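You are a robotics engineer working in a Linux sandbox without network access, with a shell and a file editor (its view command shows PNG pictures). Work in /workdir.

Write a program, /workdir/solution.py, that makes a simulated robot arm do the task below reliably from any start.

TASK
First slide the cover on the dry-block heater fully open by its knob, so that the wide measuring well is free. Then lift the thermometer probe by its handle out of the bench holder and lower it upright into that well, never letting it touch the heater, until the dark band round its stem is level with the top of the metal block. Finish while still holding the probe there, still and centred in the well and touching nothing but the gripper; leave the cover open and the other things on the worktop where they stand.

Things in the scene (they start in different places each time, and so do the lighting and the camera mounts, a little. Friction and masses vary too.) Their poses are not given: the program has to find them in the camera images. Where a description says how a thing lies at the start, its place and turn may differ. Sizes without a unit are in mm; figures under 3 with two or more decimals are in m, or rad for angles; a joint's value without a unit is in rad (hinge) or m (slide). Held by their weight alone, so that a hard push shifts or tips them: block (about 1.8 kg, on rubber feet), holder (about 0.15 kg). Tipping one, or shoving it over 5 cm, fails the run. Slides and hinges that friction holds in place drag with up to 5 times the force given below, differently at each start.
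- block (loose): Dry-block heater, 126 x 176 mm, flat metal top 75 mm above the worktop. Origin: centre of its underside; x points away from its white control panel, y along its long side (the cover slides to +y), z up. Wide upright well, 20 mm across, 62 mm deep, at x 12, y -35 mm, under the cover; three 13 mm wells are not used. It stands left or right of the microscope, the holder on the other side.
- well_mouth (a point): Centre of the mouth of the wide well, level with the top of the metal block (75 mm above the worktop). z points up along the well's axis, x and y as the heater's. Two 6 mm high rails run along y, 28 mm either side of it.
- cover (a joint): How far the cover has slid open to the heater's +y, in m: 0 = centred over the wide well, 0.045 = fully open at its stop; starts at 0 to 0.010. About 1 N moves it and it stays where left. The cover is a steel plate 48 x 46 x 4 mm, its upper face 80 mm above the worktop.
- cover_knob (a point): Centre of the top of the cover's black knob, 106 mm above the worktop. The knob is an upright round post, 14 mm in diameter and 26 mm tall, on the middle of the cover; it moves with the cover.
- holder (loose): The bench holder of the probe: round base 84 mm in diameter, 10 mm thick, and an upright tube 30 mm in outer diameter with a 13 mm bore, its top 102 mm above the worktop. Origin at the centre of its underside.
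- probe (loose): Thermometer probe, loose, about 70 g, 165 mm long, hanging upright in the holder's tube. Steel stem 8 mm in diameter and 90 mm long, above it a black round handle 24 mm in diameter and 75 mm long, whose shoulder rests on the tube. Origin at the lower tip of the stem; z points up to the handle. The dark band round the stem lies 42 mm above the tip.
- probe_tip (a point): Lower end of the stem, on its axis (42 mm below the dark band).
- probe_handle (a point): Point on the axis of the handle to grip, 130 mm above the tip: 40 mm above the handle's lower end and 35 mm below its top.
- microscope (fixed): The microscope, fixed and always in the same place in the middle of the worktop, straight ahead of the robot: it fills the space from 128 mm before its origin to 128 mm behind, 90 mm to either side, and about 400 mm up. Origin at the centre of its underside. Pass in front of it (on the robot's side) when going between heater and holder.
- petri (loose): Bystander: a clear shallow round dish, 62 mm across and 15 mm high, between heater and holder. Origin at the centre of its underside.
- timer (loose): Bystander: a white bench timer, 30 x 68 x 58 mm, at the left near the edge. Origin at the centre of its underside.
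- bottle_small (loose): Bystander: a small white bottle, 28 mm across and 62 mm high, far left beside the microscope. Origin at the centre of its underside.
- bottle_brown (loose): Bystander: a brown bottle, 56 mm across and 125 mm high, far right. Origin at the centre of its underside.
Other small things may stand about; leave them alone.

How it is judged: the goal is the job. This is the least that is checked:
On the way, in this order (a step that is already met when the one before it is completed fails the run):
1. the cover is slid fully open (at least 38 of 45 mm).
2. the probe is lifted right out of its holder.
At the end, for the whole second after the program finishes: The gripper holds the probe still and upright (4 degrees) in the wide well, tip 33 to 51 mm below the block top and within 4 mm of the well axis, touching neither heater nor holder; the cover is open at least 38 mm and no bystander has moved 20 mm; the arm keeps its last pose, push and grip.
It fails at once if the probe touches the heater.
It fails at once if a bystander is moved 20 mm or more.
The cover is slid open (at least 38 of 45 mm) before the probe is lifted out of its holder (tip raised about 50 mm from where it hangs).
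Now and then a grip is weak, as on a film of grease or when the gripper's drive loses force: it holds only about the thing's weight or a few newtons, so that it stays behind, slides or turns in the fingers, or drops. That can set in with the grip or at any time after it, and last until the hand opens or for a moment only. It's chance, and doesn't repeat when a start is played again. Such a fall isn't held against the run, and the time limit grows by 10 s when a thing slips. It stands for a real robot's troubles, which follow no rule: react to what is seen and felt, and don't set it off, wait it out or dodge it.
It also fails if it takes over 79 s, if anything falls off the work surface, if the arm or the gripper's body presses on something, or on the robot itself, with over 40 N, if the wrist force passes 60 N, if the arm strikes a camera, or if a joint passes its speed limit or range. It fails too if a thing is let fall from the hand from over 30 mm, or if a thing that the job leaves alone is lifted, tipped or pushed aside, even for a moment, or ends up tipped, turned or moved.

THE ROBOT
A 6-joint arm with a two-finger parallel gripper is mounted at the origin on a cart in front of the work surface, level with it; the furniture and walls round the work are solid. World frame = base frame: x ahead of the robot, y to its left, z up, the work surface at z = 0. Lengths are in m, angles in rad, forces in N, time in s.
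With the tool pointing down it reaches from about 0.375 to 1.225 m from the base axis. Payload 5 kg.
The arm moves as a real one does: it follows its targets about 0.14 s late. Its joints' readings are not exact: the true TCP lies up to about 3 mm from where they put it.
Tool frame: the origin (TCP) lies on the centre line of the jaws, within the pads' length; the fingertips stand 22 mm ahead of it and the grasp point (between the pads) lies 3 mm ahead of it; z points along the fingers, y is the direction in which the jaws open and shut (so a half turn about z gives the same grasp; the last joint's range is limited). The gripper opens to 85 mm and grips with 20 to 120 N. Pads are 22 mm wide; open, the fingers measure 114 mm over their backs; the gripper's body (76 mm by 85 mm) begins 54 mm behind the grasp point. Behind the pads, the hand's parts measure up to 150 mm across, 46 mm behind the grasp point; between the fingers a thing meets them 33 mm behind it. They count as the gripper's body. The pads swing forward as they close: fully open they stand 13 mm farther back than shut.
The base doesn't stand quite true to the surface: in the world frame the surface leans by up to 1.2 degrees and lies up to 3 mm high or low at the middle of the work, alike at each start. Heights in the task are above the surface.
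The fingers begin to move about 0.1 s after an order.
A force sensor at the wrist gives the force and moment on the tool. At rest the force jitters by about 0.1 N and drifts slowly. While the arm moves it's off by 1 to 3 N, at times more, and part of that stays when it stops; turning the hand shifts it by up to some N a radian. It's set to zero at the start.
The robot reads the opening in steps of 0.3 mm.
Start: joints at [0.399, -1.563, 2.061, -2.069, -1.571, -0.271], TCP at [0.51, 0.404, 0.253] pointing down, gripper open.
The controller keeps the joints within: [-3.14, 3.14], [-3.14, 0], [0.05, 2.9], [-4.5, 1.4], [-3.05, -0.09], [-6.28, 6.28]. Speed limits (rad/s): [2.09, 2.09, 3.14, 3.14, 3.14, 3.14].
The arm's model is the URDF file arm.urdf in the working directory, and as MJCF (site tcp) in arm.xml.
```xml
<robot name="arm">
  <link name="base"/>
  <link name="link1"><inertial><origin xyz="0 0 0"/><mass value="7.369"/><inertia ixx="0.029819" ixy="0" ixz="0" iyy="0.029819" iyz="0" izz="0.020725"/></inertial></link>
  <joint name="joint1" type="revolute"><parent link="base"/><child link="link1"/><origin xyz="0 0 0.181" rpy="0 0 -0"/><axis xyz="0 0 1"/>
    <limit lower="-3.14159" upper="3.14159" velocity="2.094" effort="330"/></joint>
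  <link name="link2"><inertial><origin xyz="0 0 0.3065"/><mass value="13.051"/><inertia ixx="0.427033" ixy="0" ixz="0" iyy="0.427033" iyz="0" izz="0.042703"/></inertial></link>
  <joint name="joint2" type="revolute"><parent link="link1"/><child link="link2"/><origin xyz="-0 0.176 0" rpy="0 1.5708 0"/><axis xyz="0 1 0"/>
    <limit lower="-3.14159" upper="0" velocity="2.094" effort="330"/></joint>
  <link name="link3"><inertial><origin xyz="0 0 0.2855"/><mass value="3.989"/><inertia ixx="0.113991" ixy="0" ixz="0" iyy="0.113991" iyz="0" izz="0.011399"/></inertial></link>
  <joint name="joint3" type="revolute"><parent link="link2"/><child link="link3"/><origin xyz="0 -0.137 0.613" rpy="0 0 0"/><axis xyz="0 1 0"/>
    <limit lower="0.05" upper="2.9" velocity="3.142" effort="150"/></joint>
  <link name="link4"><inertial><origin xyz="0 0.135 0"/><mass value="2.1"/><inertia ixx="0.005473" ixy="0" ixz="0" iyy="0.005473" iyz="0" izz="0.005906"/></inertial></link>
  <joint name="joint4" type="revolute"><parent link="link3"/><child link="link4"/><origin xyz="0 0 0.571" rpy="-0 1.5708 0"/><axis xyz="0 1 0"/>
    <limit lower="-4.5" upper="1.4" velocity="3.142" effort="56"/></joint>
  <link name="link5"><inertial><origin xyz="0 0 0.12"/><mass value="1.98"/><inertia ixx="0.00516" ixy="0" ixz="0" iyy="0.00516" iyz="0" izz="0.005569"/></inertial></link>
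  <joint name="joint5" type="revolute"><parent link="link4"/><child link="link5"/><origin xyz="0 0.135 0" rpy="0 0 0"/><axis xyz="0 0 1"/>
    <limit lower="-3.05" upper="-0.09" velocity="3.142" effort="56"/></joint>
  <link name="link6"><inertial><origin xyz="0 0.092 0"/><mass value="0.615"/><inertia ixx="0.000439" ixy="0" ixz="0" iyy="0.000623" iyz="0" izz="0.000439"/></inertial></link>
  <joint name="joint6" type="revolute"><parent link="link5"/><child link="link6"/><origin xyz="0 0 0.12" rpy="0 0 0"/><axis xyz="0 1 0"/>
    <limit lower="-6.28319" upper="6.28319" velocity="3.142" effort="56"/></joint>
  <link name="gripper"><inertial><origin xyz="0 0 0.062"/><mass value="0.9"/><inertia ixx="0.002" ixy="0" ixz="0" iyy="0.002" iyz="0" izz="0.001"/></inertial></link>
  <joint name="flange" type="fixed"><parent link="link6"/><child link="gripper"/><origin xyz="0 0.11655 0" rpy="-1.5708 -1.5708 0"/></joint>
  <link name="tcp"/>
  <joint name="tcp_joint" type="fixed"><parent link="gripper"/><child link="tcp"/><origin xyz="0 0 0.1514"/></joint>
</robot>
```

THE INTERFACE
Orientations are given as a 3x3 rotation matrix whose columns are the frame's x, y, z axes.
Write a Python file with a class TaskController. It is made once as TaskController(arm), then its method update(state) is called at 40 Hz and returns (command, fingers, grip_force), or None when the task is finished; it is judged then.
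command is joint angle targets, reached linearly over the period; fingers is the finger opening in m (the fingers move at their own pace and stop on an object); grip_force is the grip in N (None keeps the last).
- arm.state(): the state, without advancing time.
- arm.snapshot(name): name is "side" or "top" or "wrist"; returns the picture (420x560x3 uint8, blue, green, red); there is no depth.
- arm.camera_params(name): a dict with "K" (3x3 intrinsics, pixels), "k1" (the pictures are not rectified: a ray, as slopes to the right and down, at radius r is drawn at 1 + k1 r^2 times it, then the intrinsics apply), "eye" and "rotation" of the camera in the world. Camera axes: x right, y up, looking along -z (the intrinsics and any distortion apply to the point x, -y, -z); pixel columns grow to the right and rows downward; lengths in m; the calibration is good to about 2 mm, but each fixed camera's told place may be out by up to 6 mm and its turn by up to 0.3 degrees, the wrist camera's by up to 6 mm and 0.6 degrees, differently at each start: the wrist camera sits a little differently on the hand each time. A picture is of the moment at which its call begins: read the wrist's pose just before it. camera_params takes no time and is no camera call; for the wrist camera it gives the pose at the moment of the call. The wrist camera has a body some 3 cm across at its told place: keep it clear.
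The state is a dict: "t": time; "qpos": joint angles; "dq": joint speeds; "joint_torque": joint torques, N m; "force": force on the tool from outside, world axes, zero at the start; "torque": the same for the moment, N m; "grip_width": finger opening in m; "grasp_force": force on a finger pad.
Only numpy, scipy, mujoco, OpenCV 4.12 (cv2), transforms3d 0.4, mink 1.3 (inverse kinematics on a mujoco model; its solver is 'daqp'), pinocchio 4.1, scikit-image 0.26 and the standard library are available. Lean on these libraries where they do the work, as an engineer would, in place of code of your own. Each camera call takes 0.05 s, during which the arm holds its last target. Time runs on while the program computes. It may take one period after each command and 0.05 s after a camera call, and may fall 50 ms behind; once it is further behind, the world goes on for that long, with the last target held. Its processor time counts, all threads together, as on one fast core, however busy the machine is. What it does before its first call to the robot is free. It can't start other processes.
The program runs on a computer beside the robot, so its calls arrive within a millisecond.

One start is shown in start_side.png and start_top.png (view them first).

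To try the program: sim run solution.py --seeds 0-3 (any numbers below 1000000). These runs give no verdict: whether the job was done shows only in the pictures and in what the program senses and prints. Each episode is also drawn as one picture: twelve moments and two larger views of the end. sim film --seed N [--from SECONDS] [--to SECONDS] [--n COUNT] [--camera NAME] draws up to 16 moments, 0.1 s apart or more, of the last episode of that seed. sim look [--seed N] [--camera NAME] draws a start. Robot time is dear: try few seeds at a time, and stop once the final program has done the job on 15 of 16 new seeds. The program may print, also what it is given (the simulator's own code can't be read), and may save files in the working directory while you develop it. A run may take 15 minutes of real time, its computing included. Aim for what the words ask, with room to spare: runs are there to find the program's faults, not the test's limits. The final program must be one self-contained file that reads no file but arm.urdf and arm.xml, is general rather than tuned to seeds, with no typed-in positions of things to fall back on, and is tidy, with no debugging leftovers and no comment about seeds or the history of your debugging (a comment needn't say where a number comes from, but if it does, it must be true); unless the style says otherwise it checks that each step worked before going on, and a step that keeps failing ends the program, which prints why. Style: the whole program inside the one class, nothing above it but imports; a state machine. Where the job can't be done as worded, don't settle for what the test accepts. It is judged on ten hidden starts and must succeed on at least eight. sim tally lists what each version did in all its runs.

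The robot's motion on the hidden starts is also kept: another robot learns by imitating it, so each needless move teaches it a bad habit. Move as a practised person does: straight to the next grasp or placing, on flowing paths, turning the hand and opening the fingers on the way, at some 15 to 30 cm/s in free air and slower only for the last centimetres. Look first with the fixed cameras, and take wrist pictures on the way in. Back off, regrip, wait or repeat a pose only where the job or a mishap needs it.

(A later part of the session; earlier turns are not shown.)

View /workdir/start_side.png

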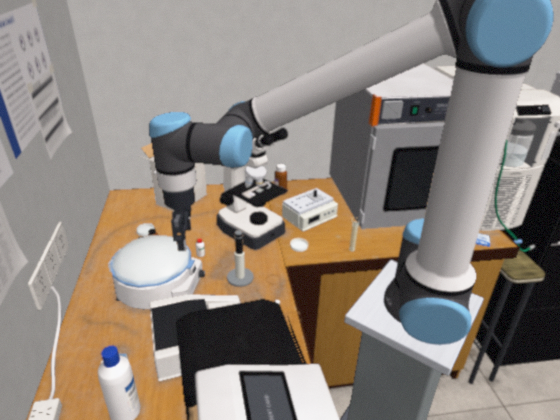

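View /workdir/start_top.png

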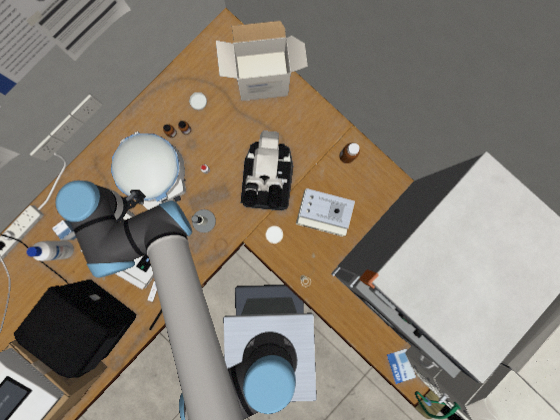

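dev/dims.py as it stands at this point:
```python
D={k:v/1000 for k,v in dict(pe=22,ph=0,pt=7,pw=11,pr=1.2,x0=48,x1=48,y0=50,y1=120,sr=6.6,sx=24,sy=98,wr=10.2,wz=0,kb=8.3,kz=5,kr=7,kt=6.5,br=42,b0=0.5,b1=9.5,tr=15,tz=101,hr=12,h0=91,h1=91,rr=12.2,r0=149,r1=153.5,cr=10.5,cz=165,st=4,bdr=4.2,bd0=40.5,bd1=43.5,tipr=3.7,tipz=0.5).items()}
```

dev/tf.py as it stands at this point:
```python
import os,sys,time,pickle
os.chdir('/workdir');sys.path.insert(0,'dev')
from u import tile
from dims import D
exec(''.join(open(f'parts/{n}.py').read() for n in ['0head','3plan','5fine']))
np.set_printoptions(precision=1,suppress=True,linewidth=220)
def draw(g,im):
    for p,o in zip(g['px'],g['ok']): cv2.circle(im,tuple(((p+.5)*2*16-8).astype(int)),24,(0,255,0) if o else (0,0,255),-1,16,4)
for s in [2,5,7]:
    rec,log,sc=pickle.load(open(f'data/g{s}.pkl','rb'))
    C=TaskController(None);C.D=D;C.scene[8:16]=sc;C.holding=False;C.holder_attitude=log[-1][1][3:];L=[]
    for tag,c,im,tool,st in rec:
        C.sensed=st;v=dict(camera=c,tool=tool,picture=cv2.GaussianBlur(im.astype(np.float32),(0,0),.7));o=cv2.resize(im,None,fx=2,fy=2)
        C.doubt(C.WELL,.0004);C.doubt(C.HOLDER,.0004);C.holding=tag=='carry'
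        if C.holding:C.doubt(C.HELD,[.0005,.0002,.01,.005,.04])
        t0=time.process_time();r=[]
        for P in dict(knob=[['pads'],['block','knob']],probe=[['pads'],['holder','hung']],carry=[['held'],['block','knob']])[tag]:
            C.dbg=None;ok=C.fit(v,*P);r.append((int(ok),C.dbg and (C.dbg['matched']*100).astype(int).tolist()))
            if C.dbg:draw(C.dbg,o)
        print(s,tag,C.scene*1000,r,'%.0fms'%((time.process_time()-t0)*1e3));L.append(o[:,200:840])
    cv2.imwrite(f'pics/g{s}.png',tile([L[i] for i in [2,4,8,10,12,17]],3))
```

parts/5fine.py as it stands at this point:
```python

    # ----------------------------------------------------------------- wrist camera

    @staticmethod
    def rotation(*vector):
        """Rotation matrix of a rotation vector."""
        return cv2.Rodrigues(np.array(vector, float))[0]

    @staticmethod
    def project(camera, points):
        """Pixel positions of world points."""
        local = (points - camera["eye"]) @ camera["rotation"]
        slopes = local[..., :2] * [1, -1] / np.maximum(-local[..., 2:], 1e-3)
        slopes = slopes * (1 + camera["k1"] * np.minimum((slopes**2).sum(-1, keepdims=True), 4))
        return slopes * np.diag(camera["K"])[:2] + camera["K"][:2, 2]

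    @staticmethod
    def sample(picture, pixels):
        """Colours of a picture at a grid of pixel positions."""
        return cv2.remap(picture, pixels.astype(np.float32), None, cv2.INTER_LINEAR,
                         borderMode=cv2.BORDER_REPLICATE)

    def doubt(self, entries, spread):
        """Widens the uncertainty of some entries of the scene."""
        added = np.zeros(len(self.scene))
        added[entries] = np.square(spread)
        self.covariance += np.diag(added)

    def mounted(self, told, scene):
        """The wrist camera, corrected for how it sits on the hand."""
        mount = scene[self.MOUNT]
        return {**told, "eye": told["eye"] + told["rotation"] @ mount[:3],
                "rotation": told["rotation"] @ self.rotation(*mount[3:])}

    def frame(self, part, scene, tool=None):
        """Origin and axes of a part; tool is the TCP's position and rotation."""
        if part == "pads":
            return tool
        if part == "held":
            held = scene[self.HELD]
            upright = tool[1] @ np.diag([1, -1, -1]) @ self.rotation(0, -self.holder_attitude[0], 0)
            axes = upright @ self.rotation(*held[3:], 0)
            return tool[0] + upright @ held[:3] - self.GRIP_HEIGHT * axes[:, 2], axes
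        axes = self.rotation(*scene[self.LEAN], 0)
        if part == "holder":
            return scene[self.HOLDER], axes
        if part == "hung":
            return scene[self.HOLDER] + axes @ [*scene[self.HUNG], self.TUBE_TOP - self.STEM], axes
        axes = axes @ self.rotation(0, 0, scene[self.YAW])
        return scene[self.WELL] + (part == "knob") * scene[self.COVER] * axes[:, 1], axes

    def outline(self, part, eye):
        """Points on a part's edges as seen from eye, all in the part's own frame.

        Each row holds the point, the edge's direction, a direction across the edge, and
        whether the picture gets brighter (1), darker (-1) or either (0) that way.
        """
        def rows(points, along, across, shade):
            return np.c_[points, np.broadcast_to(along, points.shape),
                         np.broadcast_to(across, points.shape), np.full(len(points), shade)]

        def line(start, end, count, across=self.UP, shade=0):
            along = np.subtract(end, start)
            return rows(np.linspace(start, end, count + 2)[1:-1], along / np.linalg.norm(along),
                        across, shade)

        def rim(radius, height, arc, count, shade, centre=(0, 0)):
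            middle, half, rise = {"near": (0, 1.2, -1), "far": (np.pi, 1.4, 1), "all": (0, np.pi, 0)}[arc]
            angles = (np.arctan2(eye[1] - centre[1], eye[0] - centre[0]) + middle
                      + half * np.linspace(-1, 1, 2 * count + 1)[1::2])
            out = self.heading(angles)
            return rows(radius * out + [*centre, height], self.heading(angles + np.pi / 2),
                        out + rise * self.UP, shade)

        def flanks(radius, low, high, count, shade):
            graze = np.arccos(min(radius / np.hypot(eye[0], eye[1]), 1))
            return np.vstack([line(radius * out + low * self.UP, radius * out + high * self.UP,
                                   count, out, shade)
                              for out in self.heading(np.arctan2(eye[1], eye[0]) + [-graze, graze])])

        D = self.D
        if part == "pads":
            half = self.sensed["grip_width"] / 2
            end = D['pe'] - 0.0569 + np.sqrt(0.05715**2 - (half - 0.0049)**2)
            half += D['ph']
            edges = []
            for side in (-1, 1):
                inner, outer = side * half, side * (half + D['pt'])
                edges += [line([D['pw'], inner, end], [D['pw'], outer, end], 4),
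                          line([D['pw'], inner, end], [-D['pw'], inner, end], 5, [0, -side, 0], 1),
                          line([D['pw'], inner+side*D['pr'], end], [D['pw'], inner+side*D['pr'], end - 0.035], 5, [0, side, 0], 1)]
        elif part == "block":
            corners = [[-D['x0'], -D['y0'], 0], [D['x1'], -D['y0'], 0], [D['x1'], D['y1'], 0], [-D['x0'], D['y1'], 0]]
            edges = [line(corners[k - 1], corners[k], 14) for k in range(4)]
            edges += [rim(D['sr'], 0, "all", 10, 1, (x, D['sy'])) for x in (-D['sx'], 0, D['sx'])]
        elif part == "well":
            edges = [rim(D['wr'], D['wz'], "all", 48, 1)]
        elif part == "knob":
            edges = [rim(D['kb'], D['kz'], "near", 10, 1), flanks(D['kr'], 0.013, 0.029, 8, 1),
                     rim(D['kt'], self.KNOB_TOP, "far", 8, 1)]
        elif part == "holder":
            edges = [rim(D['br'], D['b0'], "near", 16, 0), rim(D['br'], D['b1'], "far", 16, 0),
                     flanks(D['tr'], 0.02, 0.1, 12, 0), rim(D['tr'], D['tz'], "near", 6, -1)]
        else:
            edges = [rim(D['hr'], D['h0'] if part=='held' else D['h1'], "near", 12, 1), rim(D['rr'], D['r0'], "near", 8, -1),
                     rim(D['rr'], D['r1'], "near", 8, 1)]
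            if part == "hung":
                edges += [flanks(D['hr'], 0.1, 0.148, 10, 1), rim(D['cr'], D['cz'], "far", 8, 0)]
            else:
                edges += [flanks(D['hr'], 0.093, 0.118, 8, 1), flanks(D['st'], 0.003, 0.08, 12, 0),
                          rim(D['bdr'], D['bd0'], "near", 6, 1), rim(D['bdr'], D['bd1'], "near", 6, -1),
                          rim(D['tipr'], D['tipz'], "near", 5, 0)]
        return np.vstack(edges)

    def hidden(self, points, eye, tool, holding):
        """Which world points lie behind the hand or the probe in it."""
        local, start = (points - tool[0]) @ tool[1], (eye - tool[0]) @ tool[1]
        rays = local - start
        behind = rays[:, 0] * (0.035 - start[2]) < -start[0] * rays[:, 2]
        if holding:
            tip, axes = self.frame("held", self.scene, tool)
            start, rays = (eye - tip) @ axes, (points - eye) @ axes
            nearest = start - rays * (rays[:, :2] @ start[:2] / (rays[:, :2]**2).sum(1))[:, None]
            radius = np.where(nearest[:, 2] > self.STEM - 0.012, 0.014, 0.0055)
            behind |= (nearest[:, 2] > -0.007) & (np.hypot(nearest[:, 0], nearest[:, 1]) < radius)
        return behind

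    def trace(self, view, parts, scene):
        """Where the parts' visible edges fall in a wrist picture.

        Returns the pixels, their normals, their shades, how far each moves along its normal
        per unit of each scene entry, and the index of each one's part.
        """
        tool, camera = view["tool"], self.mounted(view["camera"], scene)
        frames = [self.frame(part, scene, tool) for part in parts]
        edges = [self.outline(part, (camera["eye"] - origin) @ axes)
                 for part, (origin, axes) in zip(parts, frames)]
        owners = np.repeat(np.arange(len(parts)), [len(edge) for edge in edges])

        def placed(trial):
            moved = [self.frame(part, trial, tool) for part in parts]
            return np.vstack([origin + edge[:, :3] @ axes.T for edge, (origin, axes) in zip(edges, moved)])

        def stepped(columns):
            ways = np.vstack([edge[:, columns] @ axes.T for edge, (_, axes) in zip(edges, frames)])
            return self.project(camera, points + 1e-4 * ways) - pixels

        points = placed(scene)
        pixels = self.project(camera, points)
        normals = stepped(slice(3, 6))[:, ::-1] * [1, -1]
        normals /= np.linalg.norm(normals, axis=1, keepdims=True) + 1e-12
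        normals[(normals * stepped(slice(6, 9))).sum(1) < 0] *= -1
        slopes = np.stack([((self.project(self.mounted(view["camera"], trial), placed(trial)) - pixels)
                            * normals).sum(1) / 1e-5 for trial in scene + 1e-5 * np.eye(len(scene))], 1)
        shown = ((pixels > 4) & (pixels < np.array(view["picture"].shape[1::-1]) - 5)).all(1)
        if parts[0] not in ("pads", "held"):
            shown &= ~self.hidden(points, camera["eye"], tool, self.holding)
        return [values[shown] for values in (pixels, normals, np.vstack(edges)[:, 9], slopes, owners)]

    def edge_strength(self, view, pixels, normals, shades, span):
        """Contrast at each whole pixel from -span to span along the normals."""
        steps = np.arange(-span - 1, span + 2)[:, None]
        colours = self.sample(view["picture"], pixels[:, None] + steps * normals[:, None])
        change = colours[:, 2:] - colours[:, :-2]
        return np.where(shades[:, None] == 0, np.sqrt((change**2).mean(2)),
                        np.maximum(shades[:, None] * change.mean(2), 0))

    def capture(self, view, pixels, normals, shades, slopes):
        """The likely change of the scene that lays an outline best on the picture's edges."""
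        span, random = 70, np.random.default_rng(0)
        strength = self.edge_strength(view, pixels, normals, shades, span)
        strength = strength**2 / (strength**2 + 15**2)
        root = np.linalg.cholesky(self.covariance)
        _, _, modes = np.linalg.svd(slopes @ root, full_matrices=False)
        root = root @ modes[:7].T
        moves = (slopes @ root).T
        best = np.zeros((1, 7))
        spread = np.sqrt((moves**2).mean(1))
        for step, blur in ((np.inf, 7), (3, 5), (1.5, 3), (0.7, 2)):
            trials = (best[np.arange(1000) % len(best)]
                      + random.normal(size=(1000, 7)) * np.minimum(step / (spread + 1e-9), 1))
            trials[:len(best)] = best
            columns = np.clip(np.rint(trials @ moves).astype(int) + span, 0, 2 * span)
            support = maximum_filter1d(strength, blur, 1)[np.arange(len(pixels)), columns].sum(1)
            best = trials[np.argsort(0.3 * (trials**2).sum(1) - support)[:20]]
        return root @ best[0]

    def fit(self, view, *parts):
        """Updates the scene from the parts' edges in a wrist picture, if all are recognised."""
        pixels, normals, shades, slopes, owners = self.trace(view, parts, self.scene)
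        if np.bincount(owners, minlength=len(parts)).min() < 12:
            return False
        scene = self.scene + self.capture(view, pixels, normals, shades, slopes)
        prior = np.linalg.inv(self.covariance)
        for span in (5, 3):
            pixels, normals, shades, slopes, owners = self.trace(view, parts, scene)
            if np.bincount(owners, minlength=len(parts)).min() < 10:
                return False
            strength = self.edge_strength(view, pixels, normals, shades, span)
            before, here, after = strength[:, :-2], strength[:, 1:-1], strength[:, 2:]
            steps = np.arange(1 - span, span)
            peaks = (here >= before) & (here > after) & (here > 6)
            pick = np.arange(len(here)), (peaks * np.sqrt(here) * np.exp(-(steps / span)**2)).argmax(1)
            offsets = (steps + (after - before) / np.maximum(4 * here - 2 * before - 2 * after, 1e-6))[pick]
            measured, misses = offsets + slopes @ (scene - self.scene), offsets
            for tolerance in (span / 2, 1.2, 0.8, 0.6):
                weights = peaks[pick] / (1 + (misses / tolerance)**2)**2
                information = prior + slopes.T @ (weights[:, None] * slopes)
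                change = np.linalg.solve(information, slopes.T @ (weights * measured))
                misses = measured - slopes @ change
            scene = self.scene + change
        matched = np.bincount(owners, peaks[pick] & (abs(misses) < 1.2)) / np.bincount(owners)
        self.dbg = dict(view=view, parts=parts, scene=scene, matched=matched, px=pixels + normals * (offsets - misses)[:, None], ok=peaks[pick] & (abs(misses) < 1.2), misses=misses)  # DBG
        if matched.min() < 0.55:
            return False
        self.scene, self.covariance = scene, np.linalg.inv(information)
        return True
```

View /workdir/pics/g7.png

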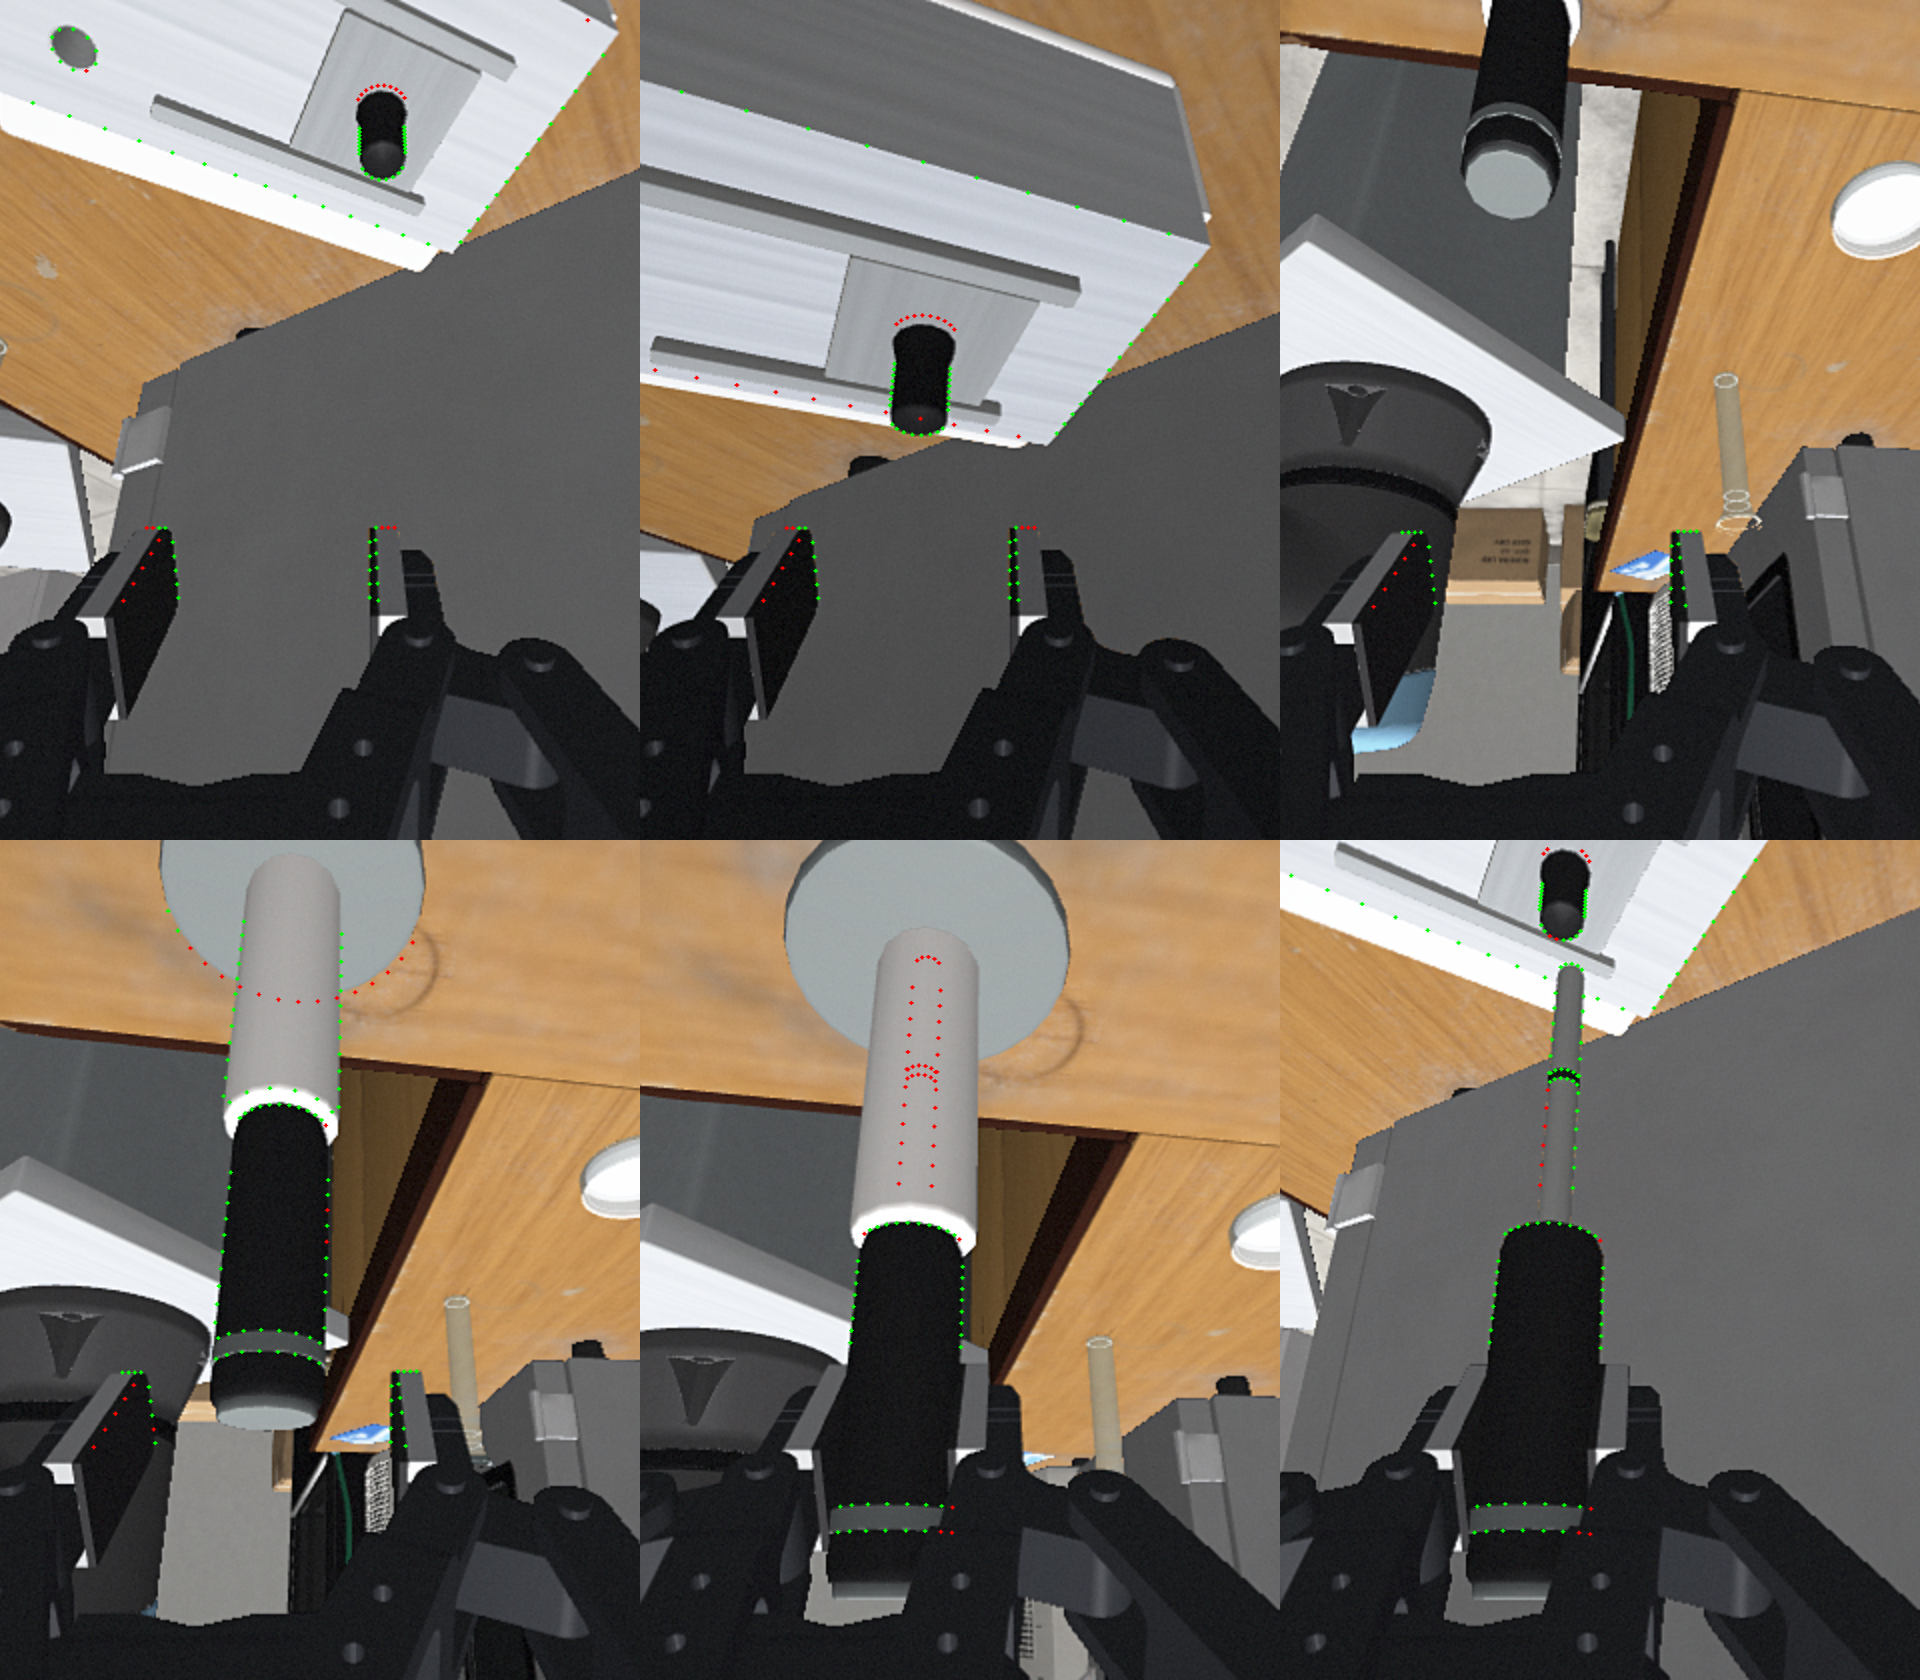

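```bash
cd /workdir; python3 - <<'E'
s=open('dev/tf.py').read()
s=s.replace("C.holding=False;C.holder","F=[];C.holding=False;C.holder")
s=s.replace("            if C.dbg:draw","            if ok:F.append(dict(view=dict(v,picture=im),parts=P,scene=C.scene.copy(),sensed=st,holding=C.holding,att=C.holder_attitude,ok=True))\n            if C.dbg:draw")
s+="    pickle.dump(F,open(f'data/f{s}.pkl','wb'))\n"
open('dev/tf.py','w').write(s)
E
cat > dev/ba.py <<'E'
import os,sys,time,pickle
os.chdir('/workdir');sys.path.insert(0,'dev')
from dims import D
src=''.join(open(f'parts/{n}.py').read() for n in ['0head','3plan','5fine'])
src=src.replace("        return [values[shown]","        self.shown=shown\n        return [values[shown]").replace("self.state = self.survey","self.state = lambda:None")
exec(src)
np.set_printoptions(precision=1,suppress=True,linewidth=220)
C=TaskController(None);C.D=D;K=list(D);n=len(C.scene)
S=[]
for f in sys.argv[1:]:
    F=pickle.load(open(f,'rb'));F=F['fits'] if isinstance(F,dict) else F
    S.append([x for x in F if x['ok']])
X=[F[-1]['scene'].copy() for F in S]
for F,x in zip(S,X): x[12]=[f['scene'][12] for f in F if f['scene'][12]<.02][-1]
sig=np.array([{'pw':.1,'wr':.5,'br':1}.get(k,2) for k in K])/1000;D0=np.array([D[k] for k in K])
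def px(f,x):
    cam=C.mounted(f['view']['camera'],x);o=[]
    for p in f['parts']:
        a,R=C.frame(p,x,f['view']['tool']);o.append(C.project(cam,a+C.outline(p,(cam['eye']-a)@R)[:,:3]@R.T))
    return np.vstack(o)
for it,(span,tol) in enumerate([(7,4),(6,2),(4,1),(3,.7),(3,.7)]):
    N=len(K)+n*len(S);H=np.zeros((N,N));g=np.zeros(N);st={}
    H[:len(K),:len(K)]+=np.diag(1/sig**2);g[:len(K)]+=(D0-[D[k] for k in K])/sig**2
    for i,F in enumerate(S):
        idx=np.r_[:len(K),len(K)+n*i:len(K)+n*i+n];P=C.FIRST_DOUBT.copy();P[[8,9,10,11,12,13,14,15]]=10;P[18:23]=[.004,.0003,.005,.01,.01]
        H[idx[-n:],idx[-n:]]+=1/P**2;g[idx[-n:]]-=X[i]/P**2
        for f in F:
            C.sensed=f['sensed'];C.holding=f['holding'];C.holder_attitude=f['att'];C.grip_slant=f['att'][0]
            x=X[i].copy();op=f['scene'][12]>.02
            if op:x[12]=f['scene'][12]
            v=dict(f['view'],picture=cv2.GaussianBlur(f['view']['picture'].astype(np.float32),(0,0),.7))
            p,nr,sh,J,ow=C.trace(v,f['parts'],x);JD=np.zeros((len(p),len(K)))
            if 'used' not in f:f['used']=K
            for j,k in enumerate(K):
                if k in f['used']:D[k]+=1e-5;JD[:,j]=((px(f,x)[C.shown]-p)*nr).sum(1)/1e-5;D[k]-=1e-5
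            f['used']=[k for j,k in enumerate(K) if abs(JD[:,j]).max()>1e-3]
            s=C.edge_strength(v,p,nr,sh,span);b,h,a=s[:,:-2],s[:,1:-1],s[:,2:];steps=np.arange(1-span,span)
            pk=(h>=b)&(h>a)&(h>6);pick=np.arange(len(h)),(pk*np.sqrt(h)*np.exp(-(steps/span)**2)).argmax(1)
            r=(steps+(a-b)/np.maximum(4*h-2*b-2*a,1e-6))[pick]
            Z=J[:,:3]*(.00005 if f['parts'][0] in('pads','held') else .0005)
            if op:Z=np.c_[Z,J[:,12]*.001];J[:,12]=0
            e=r
            for _ in range(3):
                w=4*pk[pick]/(1+(e/tol)**2)**2;M=np.linalg.inv(np.eye(Z.shape[1])+Z.T@(w[:,None]*Z));e=r-Z@M@Z.T@(w*r)
            W=np.diag(w)-(w[:,None]*Z)@M@(Z.T*w)
            if f['parts'][0] in('pads','held'):W*=.1
            A=np.c_[JD,J];H[np.ix_(idx,idx)]+=A.T@W@A;g[idx]+=A.T@W@r
            for j,pn in enumerate(f['parts']): st.setdefault(pn,[]).extend(np.where(pk[pick],abs(e),9)[ow==j])
    d=np.linalg.solve(H,g)
    for j,k in enumerate(K):D[k]+=d[j]
    for i in range(len(S)):X[i]+=d[len(K)+n*i:][:n]
    print({k:(round(float(np.median(v)),2),round(float(np.mean(np.array(v)<1)),2)) for k,v in st.items()})
sd=np.sqrt(np.diag(np.linalg.inv(H)))
print(' '.join('%s=%.1f(%.1f)'%(k,D[k]*1e3,sd[j]*1e3) for j,k in enumerate(K)))
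for x in X:print(x*1e3)
open('dev/dims_new.py','w').write('D={k:v/1000 for k,v in dict(%s).items()}\n'%','.join('%s=%.1f'%(k,D[k]*1e3) for k in K))
E
export OMP_NUM_THREADS=1; python3 dev/tf.py >/dev/null; python3 dev/ba.py data/f{2,5,7}.pkl
```

```text
{'pads': (0.28, 0.76), 'block': (0.61, 0.71), 'knob': (0.7, 0.6), 'holder': (0.48, 0.64), 'hung': (0.35, 0.82), 'held': (0.37, 0.85)}
{'pads': (0.31, 0.85), 'block': (0.47, 0.81), 'knob': (0.39, 0.84), 'holder': (0.25, 0.83), 'hung': (0.21, 0.95), 'held': (0.3, 0.88)}
{'pads': (0.36, 0.92), 'block': (0.4, 0.82), 'knob': (0.22, 0.87), 'holder': (0.2, 0.86), 'hung': (0.21, 0.97), 'held': (0.29, 0.88)}
{'pads': (0.36, 0.9), 'block': (0.35, 0.81), 'knob': (0.17, 0.83), 'holder': (0.18, 0.86), 'hung': (0.2, 0.96), 'held': (0.26, 0.88)}
{'pads': (0.34, 0.87), 'block': (0.31, 0.8), 'knob': (0.15, 0.81), 'holder': (0.18, 0.86), 'hung': (0.2, 0.96), 'held': (0.23, 0.88)}
pe=20.2(1.1) ph=-0.4(0.1) pt=7.0(2.0) pw=11.0(0.1) pr=2.0(0.1) x0=47.3(0.1) x1=49.2(0.1) y0=50.1(1.2) y1=120.5(1.2) sr=6.5(0.0) sx=24.1(0.1) sy=97.6(1.2) wr=10.2(0.5) wz=0.0(2.0) kb=7.8(0.1) kz=6.3(0.2) kr=6.8(0.0) kt=5.9(0.1) br=40.7(0.1) b0=0.9(0.7) b1=9.4(0.7) tr=14.7(0.0) tz=101.5(0.6) hr=11.7(0.0) h0=91.0(0.6) h1=91.5(0.6) rr=11.7(0.1) r0=148.9(0.7) r1=153.5(0.7) cr=9.8(0.1) cz=164.0(0.7) st=4.0(0.1) bdr=3.8(0.4) bd0=39.9(0.8) bd1=43.1(0.8) tipr=3.6(0.6) tipz=0.5(1.2)
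[  -0.9    4.5    0.9    2.2    3.1    4.6    8.     4.6  454.   165.1   75.4 -262.2    7.5  505.  -219.3   -0.4    0.3   -0.3    0.     0.     0.     0.     0. ]
[  -1.8   -3.5   -0.6   -2.8    0.6    5.1    6.     6.   530.4 -253.2   72.8 -133.9    9.   551.4  172.    -0.3    0.3   -0.3    0.5   -0.1   -3.2    5.5   -7.3]
[   2.6    1.3   -2.8    0.2    8.9   -2.4   -1.4   16.1  541.7 -310.    72.7 -181.5    4.7  399.9  208.5    2.1   -0.1   -0.5    1.6   -0.    -1.3    0.4    4.9]
```

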